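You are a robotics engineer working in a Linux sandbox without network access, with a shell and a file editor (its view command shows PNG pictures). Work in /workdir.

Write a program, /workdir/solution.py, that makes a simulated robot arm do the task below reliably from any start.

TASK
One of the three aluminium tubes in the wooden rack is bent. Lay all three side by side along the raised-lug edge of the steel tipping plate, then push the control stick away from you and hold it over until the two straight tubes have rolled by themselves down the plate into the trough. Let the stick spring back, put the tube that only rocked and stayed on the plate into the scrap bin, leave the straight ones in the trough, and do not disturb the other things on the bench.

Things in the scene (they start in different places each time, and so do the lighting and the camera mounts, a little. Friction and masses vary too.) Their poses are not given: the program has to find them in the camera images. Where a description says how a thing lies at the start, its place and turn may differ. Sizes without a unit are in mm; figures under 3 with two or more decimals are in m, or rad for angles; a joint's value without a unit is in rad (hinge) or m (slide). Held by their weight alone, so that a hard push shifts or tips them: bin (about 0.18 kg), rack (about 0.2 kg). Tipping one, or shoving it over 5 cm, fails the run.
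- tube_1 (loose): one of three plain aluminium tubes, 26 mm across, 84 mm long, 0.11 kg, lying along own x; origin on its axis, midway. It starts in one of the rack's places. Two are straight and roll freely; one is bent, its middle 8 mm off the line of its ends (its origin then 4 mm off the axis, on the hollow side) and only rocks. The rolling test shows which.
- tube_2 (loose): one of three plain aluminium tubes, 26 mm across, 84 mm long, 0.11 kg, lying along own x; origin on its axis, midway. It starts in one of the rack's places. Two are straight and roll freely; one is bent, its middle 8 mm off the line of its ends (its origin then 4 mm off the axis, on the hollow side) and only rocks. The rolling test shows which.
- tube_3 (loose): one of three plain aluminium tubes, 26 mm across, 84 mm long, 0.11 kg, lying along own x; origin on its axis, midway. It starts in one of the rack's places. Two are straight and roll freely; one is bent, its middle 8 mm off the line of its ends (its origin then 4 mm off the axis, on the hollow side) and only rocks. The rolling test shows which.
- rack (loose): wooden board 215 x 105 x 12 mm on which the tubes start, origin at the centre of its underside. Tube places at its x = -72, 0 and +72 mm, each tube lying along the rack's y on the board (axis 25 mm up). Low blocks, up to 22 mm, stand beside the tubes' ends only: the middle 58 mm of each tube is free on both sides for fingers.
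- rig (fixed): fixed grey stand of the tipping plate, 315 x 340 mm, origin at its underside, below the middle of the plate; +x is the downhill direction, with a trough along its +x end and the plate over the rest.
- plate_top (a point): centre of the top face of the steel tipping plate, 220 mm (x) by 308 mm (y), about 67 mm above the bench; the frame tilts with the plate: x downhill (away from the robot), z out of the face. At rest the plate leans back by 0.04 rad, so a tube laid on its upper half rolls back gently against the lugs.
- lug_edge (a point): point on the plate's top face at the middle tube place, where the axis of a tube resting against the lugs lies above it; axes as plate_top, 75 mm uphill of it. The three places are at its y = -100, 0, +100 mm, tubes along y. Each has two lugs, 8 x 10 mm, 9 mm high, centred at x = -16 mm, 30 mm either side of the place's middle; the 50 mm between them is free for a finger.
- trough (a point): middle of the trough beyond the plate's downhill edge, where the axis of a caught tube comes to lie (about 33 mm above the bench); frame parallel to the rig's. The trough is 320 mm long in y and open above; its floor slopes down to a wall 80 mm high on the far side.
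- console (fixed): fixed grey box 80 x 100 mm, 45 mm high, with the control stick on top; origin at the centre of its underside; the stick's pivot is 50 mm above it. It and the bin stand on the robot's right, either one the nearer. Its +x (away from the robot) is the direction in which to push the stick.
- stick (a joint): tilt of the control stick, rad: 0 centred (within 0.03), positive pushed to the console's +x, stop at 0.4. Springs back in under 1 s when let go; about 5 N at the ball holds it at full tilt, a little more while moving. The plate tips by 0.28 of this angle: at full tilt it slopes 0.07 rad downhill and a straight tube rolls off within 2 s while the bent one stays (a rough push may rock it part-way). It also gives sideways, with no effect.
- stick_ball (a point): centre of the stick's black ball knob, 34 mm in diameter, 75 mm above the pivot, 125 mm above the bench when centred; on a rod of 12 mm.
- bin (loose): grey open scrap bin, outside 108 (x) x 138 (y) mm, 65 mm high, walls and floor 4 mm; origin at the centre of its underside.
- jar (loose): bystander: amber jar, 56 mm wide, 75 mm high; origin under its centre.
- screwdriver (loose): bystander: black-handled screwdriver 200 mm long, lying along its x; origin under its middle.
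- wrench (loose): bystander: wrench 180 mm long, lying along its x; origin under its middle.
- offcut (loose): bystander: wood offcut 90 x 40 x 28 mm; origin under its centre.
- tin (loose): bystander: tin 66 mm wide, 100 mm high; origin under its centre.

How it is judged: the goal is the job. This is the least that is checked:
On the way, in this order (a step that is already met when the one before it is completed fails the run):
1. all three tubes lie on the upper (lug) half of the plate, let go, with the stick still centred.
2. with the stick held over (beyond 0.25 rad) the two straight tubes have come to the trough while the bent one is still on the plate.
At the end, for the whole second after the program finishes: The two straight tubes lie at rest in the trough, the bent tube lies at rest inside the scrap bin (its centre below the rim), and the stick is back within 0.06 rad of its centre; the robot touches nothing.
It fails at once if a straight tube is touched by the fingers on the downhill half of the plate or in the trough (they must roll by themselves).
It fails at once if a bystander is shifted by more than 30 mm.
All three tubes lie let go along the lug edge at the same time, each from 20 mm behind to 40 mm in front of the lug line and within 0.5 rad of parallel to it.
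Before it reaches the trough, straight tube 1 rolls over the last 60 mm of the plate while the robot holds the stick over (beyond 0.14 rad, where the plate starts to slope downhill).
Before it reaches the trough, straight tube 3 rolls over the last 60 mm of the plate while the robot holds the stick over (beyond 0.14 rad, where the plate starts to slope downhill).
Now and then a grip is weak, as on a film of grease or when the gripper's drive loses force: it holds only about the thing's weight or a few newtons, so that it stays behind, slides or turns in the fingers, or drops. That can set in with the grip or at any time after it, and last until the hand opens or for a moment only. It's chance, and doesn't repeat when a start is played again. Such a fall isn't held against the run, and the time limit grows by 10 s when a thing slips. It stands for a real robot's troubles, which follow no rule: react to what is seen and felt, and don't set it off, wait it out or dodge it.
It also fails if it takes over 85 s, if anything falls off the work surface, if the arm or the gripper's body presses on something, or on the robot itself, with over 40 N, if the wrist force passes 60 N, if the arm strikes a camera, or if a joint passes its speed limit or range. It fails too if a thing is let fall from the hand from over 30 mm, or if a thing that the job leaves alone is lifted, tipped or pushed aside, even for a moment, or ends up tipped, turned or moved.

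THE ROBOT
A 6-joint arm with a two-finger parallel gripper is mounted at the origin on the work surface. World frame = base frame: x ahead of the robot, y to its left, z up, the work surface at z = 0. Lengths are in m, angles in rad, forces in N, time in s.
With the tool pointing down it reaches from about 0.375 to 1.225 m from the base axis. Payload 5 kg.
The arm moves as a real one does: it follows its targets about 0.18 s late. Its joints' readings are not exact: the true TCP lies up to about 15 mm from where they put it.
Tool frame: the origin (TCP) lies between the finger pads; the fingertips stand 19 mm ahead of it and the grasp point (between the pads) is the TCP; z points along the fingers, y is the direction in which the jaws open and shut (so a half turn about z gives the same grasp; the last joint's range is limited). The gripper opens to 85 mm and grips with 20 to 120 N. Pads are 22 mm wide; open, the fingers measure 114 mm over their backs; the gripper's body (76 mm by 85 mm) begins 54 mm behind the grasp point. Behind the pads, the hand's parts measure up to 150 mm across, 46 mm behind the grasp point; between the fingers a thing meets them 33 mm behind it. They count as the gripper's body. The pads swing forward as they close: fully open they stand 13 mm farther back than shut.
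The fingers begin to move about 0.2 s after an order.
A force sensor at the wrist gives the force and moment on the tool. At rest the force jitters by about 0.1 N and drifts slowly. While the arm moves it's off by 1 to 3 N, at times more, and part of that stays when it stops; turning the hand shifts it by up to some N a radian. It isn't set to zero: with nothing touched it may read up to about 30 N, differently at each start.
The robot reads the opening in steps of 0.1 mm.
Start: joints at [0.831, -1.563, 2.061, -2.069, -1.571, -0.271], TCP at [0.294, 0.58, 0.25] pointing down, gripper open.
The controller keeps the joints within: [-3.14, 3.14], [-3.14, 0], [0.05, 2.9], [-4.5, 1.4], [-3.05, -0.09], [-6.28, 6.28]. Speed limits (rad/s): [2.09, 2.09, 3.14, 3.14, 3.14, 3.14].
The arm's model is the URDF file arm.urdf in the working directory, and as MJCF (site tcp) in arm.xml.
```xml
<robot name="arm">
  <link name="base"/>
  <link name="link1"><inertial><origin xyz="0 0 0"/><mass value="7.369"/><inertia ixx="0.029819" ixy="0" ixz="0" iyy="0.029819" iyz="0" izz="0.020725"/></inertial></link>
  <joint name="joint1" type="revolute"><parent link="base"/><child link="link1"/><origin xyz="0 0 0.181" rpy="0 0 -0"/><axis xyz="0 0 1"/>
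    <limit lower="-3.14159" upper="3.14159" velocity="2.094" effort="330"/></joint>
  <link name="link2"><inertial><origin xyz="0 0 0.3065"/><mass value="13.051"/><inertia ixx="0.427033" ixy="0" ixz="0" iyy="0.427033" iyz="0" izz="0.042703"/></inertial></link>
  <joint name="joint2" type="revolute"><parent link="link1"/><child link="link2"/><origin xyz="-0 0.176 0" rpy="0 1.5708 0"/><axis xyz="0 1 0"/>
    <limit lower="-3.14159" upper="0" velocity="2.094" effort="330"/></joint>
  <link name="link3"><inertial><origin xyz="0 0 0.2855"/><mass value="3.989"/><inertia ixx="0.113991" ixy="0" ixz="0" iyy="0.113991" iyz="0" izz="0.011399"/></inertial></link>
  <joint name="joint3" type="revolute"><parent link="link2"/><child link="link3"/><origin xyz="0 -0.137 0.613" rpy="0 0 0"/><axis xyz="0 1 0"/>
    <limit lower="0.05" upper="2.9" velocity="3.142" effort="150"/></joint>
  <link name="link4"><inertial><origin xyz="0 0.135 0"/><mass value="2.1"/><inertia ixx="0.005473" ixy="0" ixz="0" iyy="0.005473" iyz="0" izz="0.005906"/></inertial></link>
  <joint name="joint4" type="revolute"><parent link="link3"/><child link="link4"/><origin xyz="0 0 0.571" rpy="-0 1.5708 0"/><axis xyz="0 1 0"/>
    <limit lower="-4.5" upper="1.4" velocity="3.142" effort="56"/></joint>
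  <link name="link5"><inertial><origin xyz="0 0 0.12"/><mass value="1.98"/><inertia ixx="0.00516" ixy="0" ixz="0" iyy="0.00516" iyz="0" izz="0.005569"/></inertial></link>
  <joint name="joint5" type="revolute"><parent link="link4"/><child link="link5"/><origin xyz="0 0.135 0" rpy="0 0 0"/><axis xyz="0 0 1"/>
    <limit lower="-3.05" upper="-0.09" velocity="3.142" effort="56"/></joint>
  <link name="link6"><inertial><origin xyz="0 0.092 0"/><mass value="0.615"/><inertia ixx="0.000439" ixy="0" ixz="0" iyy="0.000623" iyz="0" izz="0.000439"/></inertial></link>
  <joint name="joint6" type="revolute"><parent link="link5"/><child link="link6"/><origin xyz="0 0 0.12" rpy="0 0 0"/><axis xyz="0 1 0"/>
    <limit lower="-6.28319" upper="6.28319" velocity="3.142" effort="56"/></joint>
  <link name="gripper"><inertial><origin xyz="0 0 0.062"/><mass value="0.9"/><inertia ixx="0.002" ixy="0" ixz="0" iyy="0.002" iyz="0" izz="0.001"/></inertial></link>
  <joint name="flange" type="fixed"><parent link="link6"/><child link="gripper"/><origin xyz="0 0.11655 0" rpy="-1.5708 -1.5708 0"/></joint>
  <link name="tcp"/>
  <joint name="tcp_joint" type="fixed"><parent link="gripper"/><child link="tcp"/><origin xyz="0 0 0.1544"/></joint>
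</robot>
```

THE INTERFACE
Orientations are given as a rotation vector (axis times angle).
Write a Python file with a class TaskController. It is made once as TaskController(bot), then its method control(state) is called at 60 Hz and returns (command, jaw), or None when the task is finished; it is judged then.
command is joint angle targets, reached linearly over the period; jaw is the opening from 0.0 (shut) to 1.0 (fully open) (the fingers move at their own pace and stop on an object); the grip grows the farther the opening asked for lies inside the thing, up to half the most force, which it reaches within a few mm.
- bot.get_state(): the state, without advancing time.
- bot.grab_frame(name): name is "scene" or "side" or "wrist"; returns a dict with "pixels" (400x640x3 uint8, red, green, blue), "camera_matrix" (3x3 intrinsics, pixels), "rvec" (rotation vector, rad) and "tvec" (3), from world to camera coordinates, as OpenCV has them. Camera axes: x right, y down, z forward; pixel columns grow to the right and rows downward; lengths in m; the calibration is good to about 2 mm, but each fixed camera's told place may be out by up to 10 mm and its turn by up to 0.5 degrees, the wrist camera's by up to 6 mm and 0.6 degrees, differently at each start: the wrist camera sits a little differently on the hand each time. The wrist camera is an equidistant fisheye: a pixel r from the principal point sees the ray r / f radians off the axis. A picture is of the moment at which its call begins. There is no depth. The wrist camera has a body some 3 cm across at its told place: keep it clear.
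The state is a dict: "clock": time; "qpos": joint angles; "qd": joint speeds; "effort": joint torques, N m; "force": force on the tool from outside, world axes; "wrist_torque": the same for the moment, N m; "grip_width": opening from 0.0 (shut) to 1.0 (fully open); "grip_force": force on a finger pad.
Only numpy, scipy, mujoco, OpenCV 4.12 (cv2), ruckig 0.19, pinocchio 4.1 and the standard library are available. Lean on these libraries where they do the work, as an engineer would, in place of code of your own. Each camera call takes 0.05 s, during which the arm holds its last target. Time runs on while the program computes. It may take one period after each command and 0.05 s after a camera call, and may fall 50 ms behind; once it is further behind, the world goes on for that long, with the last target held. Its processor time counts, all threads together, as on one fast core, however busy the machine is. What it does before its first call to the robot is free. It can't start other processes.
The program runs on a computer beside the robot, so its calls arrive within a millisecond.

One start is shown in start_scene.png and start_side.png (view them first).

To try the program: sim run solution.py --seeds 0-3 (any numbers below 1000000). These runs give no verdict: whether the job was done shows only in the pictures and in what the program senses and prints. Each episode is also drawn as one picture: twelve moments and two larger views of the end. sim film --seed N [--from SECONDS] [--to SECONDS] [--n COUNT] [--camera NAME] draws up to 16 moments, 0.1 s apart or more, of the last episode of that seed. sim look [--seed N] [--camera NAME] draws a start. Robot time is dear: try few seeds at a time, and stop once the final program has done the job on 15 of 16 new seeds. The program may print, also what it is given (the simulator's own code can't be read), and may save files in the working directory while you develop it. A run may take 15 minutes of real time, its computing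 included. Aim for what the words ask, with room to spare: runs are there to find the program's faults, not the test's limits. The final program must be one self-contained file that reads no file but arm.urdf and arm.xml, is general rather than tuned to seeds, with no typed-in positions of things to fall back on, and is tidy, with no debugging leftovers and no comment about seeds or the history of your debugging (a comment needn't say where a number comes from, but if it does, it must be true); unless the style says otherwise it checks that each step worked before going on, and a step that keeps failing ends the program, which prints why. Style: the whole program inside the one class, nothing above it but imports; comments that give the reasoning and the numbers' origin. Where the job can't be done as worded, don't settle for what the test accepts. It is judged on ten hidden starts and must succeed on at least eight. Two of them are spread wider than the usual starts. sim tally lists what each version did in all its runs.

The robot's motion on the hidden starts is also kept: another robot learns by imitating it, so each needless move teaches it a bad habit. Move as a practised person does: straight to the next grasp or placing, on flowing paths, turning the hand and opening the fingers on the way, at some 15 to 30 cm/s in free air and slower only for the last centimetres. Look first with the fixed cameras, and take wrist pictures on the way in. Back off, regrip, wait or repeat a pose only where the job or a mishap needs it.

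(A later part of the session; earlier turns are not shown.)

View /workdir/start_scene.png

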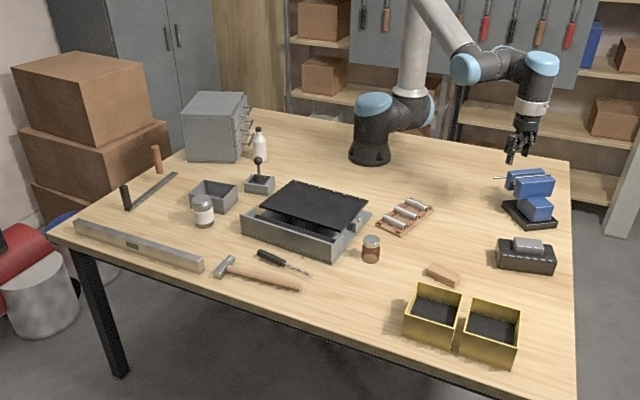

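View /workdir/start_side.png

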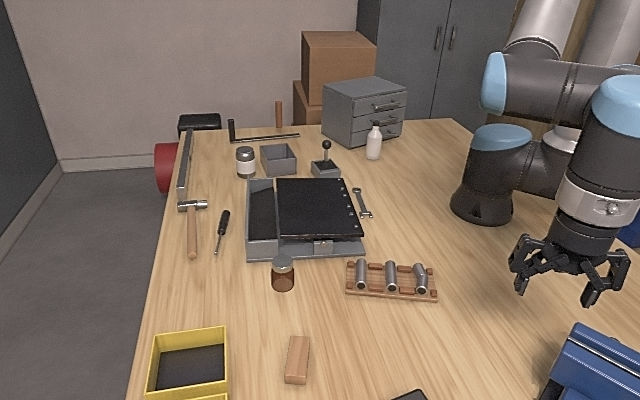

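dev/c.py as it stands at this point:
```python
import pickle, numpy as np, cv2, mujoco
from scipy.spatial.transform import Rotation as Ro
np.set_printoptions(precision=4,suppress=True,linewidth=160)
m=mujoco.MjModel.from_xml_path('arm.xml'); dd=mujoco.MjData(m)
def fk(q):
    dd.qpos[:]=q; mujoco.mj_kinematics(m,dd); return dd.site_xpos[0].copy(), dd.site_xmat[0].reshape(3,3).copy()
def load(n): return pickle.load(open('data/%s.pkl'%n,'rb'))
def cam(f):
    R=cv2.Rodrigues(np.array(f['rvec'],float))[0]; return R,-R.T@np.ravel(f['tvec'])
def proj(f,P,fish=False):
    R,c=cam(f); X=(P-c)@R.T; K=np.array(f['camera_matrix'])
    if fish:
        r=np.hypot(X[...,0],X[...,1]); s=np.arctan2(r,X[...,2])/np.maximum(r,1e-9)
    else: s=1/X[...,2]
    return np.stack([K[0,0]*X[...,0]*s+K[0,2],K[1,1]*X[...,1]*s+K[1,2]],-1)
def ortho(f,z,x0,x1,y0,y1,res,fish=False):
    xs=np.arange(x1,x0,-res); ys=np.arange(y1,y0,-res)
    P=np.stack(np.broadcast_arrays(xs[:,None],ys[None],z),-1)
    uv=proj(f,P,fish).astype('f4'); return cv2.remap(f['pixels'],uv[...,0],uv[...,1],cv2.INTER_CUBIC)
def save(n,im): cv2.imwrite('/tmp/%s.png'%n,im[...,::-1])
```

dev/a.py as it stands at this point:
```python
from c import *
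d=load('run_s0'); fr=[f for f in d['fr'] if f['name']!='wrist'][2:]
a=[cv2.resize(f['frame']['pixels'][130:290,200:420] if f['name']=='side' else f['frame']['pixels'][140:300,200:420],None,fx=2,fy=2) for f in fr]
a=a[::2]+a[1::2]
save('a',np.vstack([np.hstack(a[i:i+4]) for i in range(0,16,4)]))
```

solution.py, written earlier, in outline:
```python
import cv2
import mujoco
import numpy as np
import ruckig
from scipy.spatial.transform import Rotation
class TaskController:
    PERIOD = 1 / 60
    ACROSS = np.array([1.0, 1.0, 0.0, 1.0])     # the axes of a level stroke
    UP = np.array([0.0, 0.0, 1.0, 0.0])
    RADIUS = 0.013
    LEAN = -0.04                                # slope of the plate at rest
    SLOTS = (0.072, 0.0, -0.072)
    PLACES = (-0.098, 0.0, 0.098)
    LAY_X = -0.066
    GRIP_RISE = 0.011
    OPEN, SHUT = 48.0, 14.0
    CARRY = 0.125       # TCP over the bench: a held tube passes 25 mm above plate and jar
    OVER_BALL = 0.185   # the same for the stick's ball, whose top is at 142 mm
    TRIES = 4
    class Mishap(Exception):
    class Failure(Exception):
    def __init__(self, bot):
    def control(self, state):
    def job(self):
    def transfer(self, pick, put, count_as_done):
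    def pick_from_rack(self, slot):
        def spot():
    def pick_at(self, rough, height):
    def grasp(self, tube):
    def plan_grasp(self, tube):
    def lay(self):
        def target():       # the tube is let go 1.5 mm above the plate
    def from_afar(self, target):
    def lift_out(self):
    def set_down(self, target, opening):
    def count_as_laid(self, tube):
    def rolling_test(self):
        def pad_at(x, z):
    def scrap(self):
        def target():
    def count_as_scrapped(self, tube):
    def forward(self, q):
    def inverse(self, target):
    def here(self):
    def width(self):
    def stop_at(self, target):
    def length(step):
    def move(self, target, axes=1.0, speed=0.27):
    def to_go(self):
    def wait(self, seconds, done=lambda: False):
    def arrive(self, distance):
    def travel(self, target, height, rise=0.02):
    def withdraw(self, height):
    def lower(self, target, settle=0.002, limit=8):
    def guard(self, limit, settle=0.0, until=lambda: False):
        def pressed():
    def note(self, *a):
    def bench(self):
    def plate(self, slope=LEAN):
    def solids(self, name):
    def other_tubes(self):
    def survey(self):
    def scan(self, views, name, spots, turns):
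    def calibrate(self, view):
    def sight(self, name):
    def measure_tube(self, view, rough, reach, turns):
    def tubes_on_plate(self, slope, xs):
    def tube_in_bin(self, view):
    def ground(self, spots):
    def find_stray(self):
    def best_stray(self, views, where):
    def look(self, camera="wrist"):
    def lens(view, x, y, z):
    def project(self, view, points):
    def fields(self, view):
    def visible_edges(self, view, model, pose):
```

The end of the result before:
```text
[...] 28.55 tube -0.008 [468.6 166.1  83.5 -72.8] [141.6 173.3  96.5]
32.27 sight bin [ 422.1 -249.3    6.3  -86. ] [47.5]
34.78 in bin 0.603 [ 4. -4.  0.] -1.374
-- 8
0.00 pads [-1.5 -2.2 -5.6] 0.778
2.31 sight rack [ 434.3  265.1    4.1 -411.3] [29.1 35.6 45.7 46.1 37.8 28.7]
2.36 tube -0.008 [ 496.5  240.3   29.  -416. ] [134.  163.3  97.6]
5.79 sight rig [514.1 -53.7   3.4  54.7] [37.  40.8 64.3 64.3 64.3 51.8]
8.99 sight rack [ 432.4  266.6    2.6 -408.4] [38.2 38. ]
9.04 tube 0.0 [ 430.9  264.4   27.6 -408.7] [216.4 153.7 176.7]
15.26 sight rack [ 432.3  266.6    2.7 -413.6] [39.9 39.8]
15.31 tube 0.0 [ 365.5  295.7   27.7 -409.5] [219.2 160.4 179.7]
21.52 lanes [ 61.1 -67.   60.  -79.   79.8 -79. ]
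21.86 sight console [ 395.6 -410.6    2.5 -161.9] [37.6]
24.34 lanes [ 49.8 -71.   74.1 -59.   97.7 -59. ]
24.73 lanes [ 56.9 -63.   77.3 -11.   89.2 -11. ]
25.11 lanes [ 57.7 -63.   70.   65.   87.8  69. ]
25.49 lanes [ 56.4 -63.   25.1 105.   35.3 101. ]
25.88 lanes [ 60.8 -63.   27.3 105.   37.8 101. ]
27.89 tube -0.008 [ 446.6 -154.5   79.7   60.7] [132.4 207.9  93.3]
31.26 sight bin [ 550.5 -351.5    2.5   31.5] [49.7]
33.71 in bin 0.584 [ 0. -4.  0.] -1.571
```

```bash
cd /workdir; cat > dev/rp.py <<'E'
from c import *
import sys; sys.path.insert(0,'.')
from solution import TaskController
class B:
    def grab_frame(s,n): return s.f
def ctl():
    c=TaskController(B()); return c
def view(c,f,poses=None):
    c.bot.f=f['frame']; c.state=f['state']; c.holding=f['holding']; c.mount=f['mount']; c.cameras=f['cameras']; c.poses={k:v.copy() for k,v in (poses or f['poses']).items()}; c.laid=f['laid']; c.in_rack=f['in_rack']
    v=c.look(f['name']); v['rgb']=f['frame']['pixels']; return v
def draw(c,v,model,T,k=2,im=None):
    if im is None: im=cv2.resize(v["rgb"],None,fx=k,fy=k,interpolation=cv2.INTER_CUBIC)
    E=c.visible_edges(v,model,T); E=E*.75+E[:,::-1]*.25
    for a,b in ((c.project(v,E)+.5)*k*16-8).astype(int): cv2.line(im,tuple(a),tuple(b),(0,255,0),1,cv2.LINE_AA,4)
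    return im
def sheet(n,ims,k):
    while len(ims)%k: ims.append(ims[0]*0)
    save(n,np.vstack([np.hstack(ims[i:i+k]) for i in range(0,len(ims),k)]))
E
cat > dev/a.py <<'E'
from rp import *
c=ctl(); A=[];Bs=[]
for s in(0,1,4,8):
    d=load('run_s%d'%s); fr=[f for f in d['fr'] if f['name']=='wrist' and 21<f['state']['clock']<23]
    for f in (fr[0],fr[-1]):
        v=view(c,f); A.append(draw(c,v,c.models['console'],d['poses']['console'],3)[450:1050,580:1060])
    fx=[f for f in d['fr'] if f['name']!='wrist']
    for n in (0,1):
      for f,sl in zip([fx[n],fx[2+n],fx[4+n],fx[6+n],fx[8+n],fx[10+n]],(-.04,-.04,.065,.065,.065,.065)):
        f=dict(f,cameras=fx[-1]['cameras']); v=view(c,f,d['poses'])
        P=c.apply(c.plate(sl),c.grid(np.arange(-.12,.2,.00125),np.arange(-.17,.17,.002),(.013,))); uv=c.project(v,P).reshape(256,-1,2).astype('f4')
        Bs.append(cv2.remap(v['rgb'],uv,None,cv2.INTER_CUBIC))
sheet('a',A,4); sheet('b',Bs,12)
E
python dev/a.py
```

View /tmp/a.png

View /tmp/b.png

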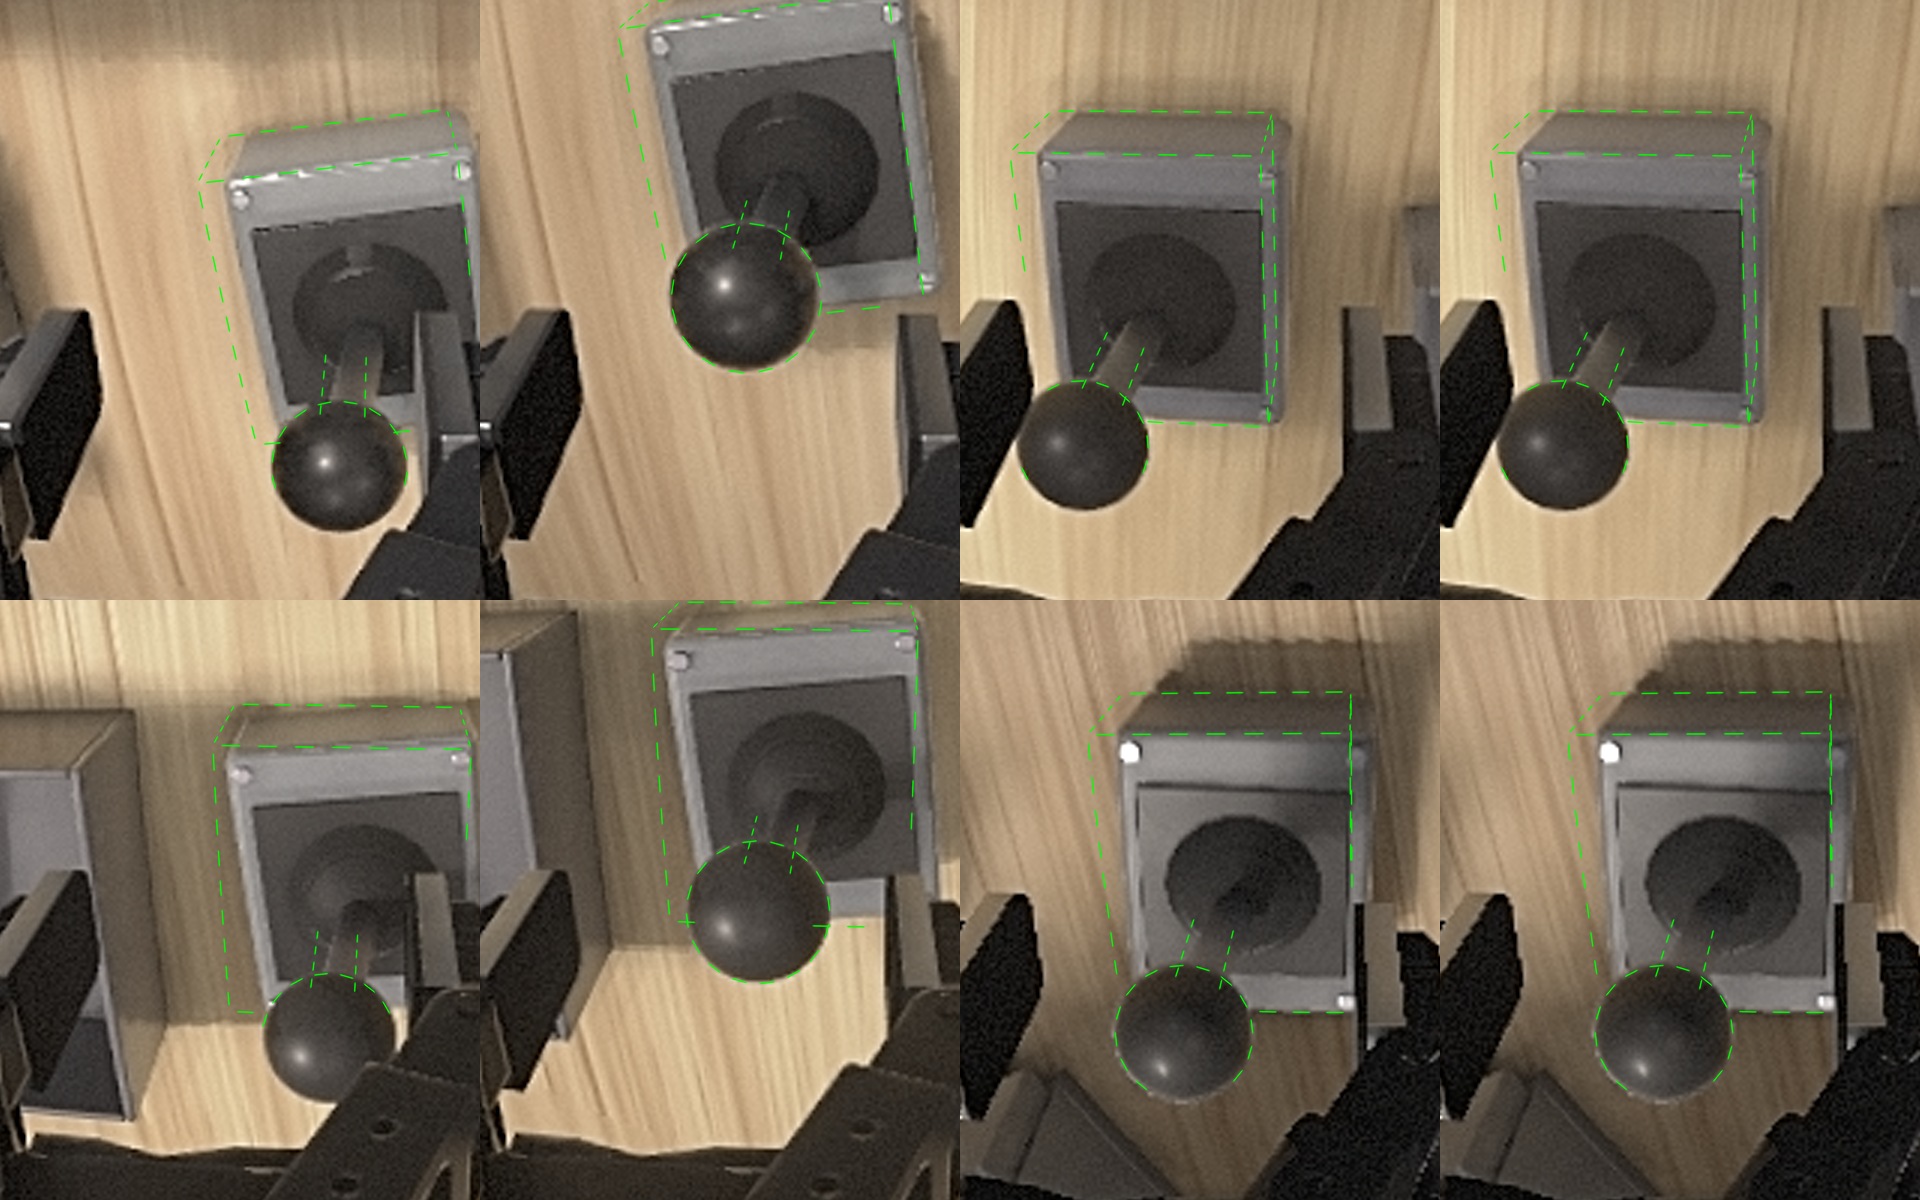

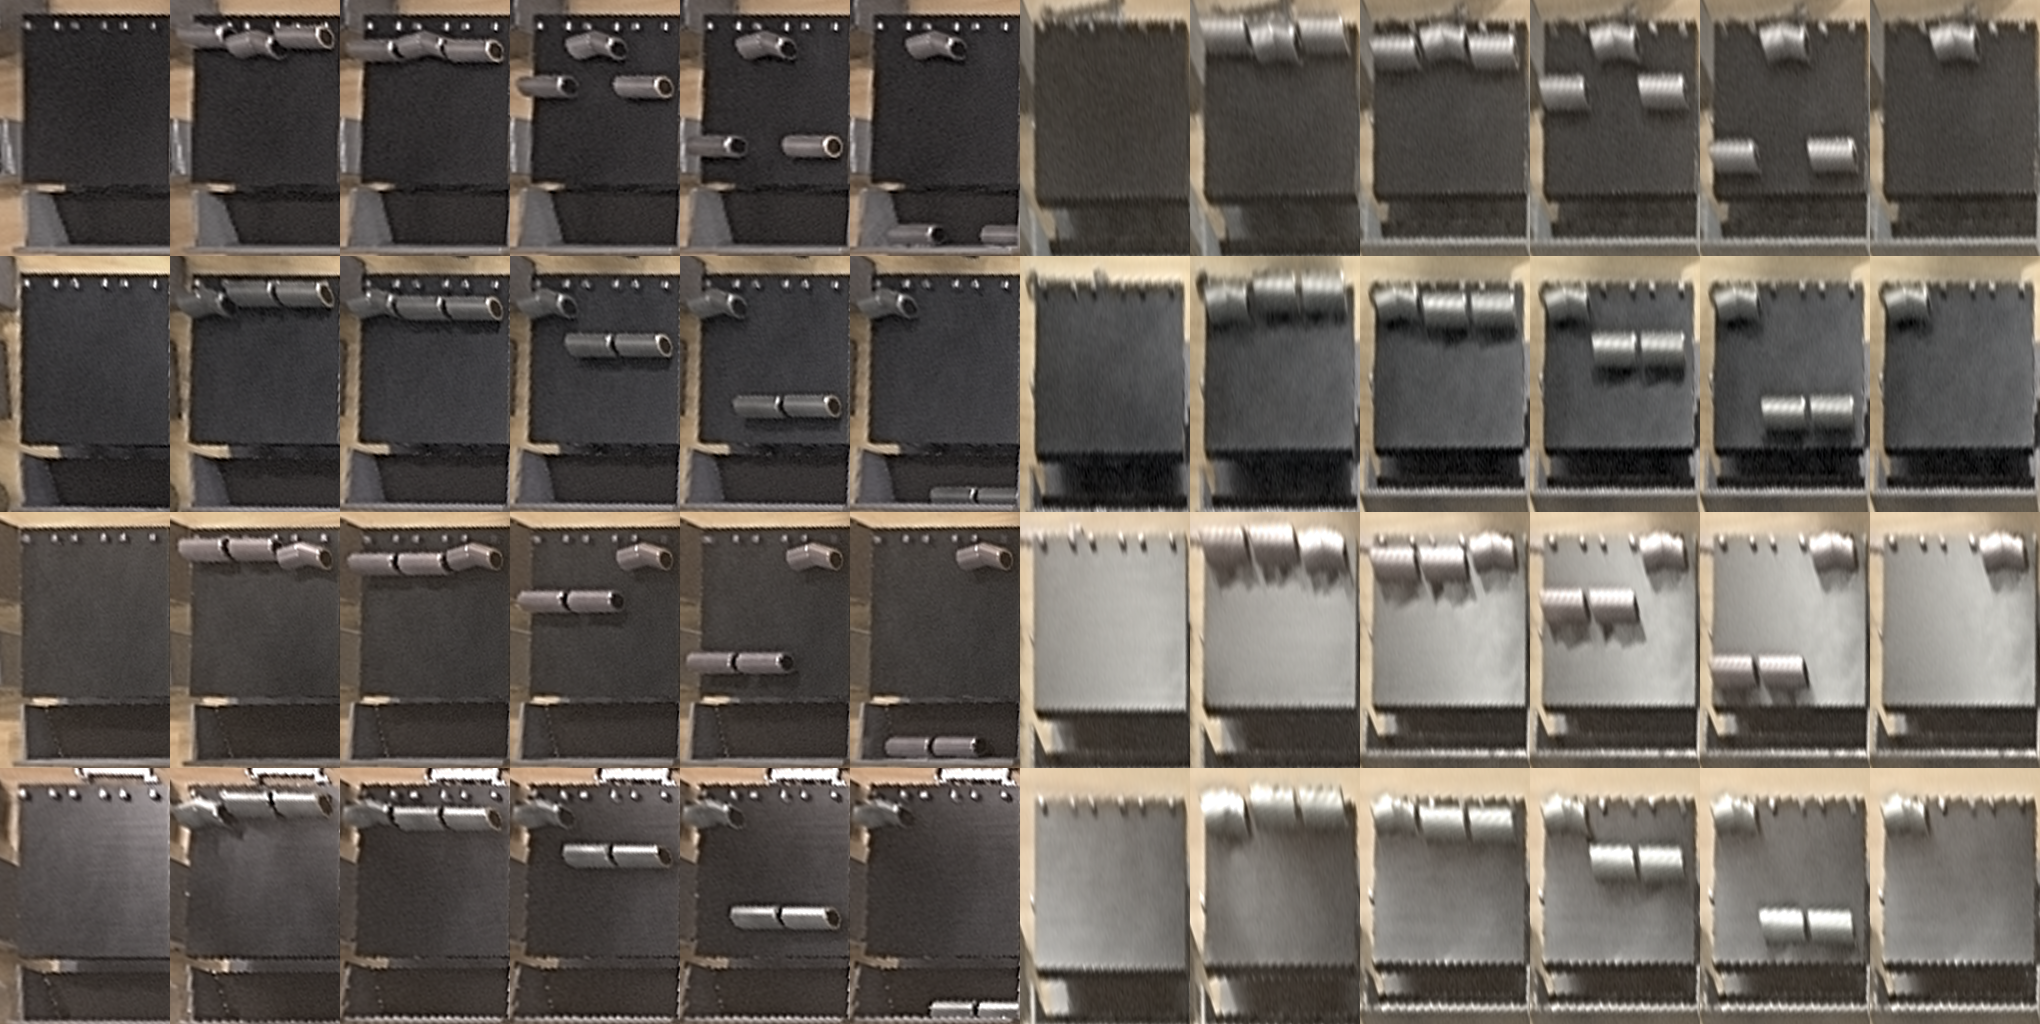

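```bash
cd /workdir; cat > dev/a.py <<'E'
from rp import *
c=ctl()
def strip(v,sl,place):
    xs=np.arange(-.080,.1,.002)
    P=c.apply(c.plate(sl),c.grid(xs,place+np.linspace(-.022,.022,12),(.013,))); uv=c.project(v,P).reshape(len(xs),-1,2).astype('f4')
    return cv2.remap(v['image'],uv,None,cv2.INTER_LINEAR)
def e(v,v0,sl,p):
    D=strip(v,sl,p)-strip(v0,-.04,p); D=cv2.blur(D,(5,1))[...,0]
    g=np.abs(D[3:]-D[:-3]).mean(1); return np.convolve(g,np.ones(14)/14,'valid')
for s in(0,1,4,8):
    d=load('run_s%d'%s); fx=[f for f in d['fr'] if f['name']!='wrist']; V=[view(c,dict(f,cameras=fx[-1]['cameras']),d['poses']) for f in fx]
    for k in range(2,len(V),2):
        sl=-.06 if k==2 else .055; out=[]
        for p in c.PLACES:
            a,b=e(V[k],V[0],sl,p),e(V[k+1],V[1],sl,p); i=(a+b).argmax(); out.append('%4d: %.2f %.2f = %.2f'%(-64+2*i,a[i],b[i],(a[i]+b[i])/2))
        print(s,k,' | '.join(out))
# console shape
items=[]
for s in(0,1,4,8):
    d=load('run_s%d'%s); items+=[(s,view(c,f),f['poses']['console']) for f in d['fr'] if f['name']=='wrist' and 21<f['state']['clock']<23]
def mod(p):
    b=[c.box((-p['x'],p['x']),(-p['y'],p['y']),(0,45))]; pan=[c.box((-p['px'],p['px']),(-p['py'],p['py']),(45,46))]
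    a=np.linspace(0,2*np.pi,13); boot=c.chain(np.c_[p['r']*np.cos(a),p['r']*np.sin(a),0*a+p['h']]/1000)
    E=c.box_edges(pan,.012); E=E[E[...,2].min(1)>.0455]
    return dict(c.models['console'],edges=np.concatenate([c.box_edges(b,.012),E,boot]),solid=b+[c.box((-22,12),(-15,15),(108,140))],curved=lambda e:np.zeros((0,2,3)))
p=dict(x=40,y=50,px=33,py=33,r=24,h=48)
for it in range(2):
    m=mod(p); T=[c.fit(v,m,c.search([v],m,X,.036,turns=(-.06,0,.06))[0],(5,3,3),shift=.01)[0] for s,v,X in items]
    for k in p:
        xs=p[k]+np.arange(-3,4)*1.; r=[np.mean([c.fit(v,mod(dict(p,**{k:x})),t,(3,3))[1] for (s,v,X),t in zip(items,T)]) for x in xs]; p[k]=xs[np.argmax(r)]; print(k,p[k],np.round(r,2))
m=mod(p); ims=[]
ball=dict(edges=np.zeros((0,2,3)),solid=[],curved=lambda e:c.ball_outline(np.zeros(3),.017,e),grey=np.zeros((1,3)),wood=np.zeros((0,3)))
for s,v,X in items:
    T,q=c.fit(v,m,c.search([v],m,X,.036,turns=(-.06,0,.06))[0],(5,3,3),shift=.01); Bl,qb=c.fit(v,ball,c.search([v],ball,T@c.pose((0,0,.125)),.012,step=.002)[0],(3,3))
    print(s,c.flat(T)*1000,q,c.within(T,Bl)*1000,qb); ims.append(draw(c,v,m,T,3)[450:1050,580:1060])
sheet('a',ims,4)
E
OMP_NUM_THREADS=1 python dev/a.py
```

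View /tmp/a.png

```text
0 2  -64: 0.24 0.15 = 0.20 |  -62: 0.21 0.16 = 0.18 |  -64: 0.28 0.14 = 0.21
0 4  -64: 0.20 0.20 = 0.20 |  -62: 0.24 0.19 = 0.21 |  -46: 0.25 0.19 = 0.22
0 6  -16: 0.22 0.20 = 0.21 |  -60: 0.23 0.19 = 0.21 |    2: 0.28 0.20 = 0.24
0 8   64: 0.25 0.21 = 0.23 |  -58: 0.24 0.19 = 0.21 |   64: 0.28 0.22 = 0.25
0 10  -38: 0.02 0.01 = 0.02 |  -62: 0.24 0.19 = 0.22 |  -30: 0.01 0.01 = 0.01
0 12  -14: 0.03 0.01 = 0.02 |  -56: 0.26 0.18 = 0.22 |  -64: 0.02 0.02 = 0.02
1 2  -56: 0.15 0.17 = 0.16 |  -62: 0.18 0.19 = 0.19 |  -62: 0.22 0.16 = 0.19
1 4  -54: 0.17 0.23 = 0.20 |  -44: 0.18 0.23 = 0.21 |  -44: 0.22 0.24 = 0.23
1 6  -52: 0.17 0.22 = 0.20 |    8: 0.20 0.25 = 0.22 |    6: 0.18 0.23 = 0.21
1 8  -52: 0.17 0.23 = 0.20 |   68: 0.19 0.24 = 0.22 |   68: 0.22 0.22 = 0.22
1 10  -52: 0.17 0.23 = 0.20 |  -64: 0.02 0.02 = 0.02 |  -64: 0.01 0.02 = 0.02
1 12  -52: 0.17 0.23 = 0.20 |  -64: 0.02 0.02 = 0.02 |  -64: 0.01 0.02 = 0.02
4 2  -64: 0.16 0.08 = 0.12 |  -64: 0.18 0.09 = 0.13 |  -64: 0.24 0.15 = 0.19
4 4  -60: 0.25 0.16 = 0.20 |  -60: 0.27 0.18 = 0.22 |  -64: 0.21 0.17 = 0.19
4 6  -12: 0.25 0.16 = 0.21 |  -10: 0.25 0.17 = 0.21 |  -64: 0.21 0.17 = 0.19
4 8   68: 0.22 0.16 = 0.19 |   68: 0.26 0.16 = 0.21 |  -64: 0.21 0.17 = 0.19
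4 10  -62: 0.01 0.01 = 0.01 |   80: 0.01 0.00 = 0.01 |  -64: 0.21 0.17 = 0.19
4 12  -64: 0.01 0.01 = 0.01 |   82: 0.01 0.00 = 0.01 |  -64: 0.21 0.17 = 0.19
8 2  -64: 0.19 0.16 = 0.17 |  -64: 0.11 0.11 = 0.11 |  -64: 0.13 0.13 = 0.13
8 4  -64: 0.19 0.14 = 0.16 |  -64: 0.27 0.20 = 0.23 |  -62: 0.29 0.21 = 0.25
8 6  -64: 0.19 0.15 = 0.17 |  -16: 0.28 0.18 = 0.23 |  -14: 0.34 0.20 = 0.27
8 8  -64: 0.19 0.15 = 0.17 |   62: 0.35 0.18 = 0.26 |   64: 0.36 0.18 = 0.27
8 10  -64: 0.19 0.15 = 0.17 |  -64: 0.01 0.02 = 0.02 |  -64: 0.02 0.02 = 0.02
8 12  -64: 0.18 0.15 = 0.17 |  -64: 0.01 0.01 = 0.01 |  -64: 0.02 0.02 = 0.02
x 39.0 [0.46 0.5  0.52 0.49 0.43 0.38 0.37]
y 49.0 [0.52 0.53 0.54 0.52 0.48 0.46 0.45]
px 33.0 [0.43 0.46 0.51 0.54 0.51 0.48 0.46]
py 33.0 [0.46 0.5  0.53 0.54 0.52 0.48 0.46]
r 25.0 [0.49 0.49 0.5  0.54 0.58 0.56 0.51]
h 48.0 [0.56 0.57 0.58 0.58 0.58 0.58 0.57]
x 39.0 [0.48 0.53 0.57 0.58 0.55 0.48 0.44]
y 49.0 [0.53 0.55 0.57 0.58 0.56 0.52 0.5 ]
px 33.0 [0.46 0.48 0.53 0.58 0.55 0.5  0.48]
py 33.0 [0.49 0.52 0.56 0.58 0.56 0.51 0.5 ]
r 25.0 [0.49 0.5  0.54 0.58 0.56 0.51 0.49]
h 48.0 [0.56 0.57 0.58 0.58 0.58 0.58 0.57]
0 [ 535.0954 -318.0828    5.7216   39.6007] 0.5787663993972287 [ -7.1489  -0.8979 124.9958] 0.40723800855194936
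0 [ 534.8668 -318.4077    5.7359   45.2423] 0.5968254484775726 [ -7.4017   0.2367 124.9809] 0.4716465618006647
0 [ 534.7441 -318.6158    5.7341   45.3197] 0.5718093825100657 [ -7.1134   1.0245 124.9957] 0.5518927216509917
1 [ 439.3498 -303.0673    4.8547   90.2336] 0.5404861174827703 [ -6.9058  -0.8526 124.9975] 0.3539141726987764
4 [ 560.458  -240.9268    6.3748    1.1938] 0.583979305835611 [ -6.8272  -1.0643 124.9985] 0.3449900599681593
4 [ 560.1926 -241.3188    6.3785    4.9957] 0.6204271229785743 [ -6.9976  -0.0517 124.9833] 0.5433034816995945
8 [ 402.0751 -411.4508    2.5352 -212.415 ] 0.5678017460622065 [ -6.5589  -0.6997 124.9942] 0.4246719550152764
```

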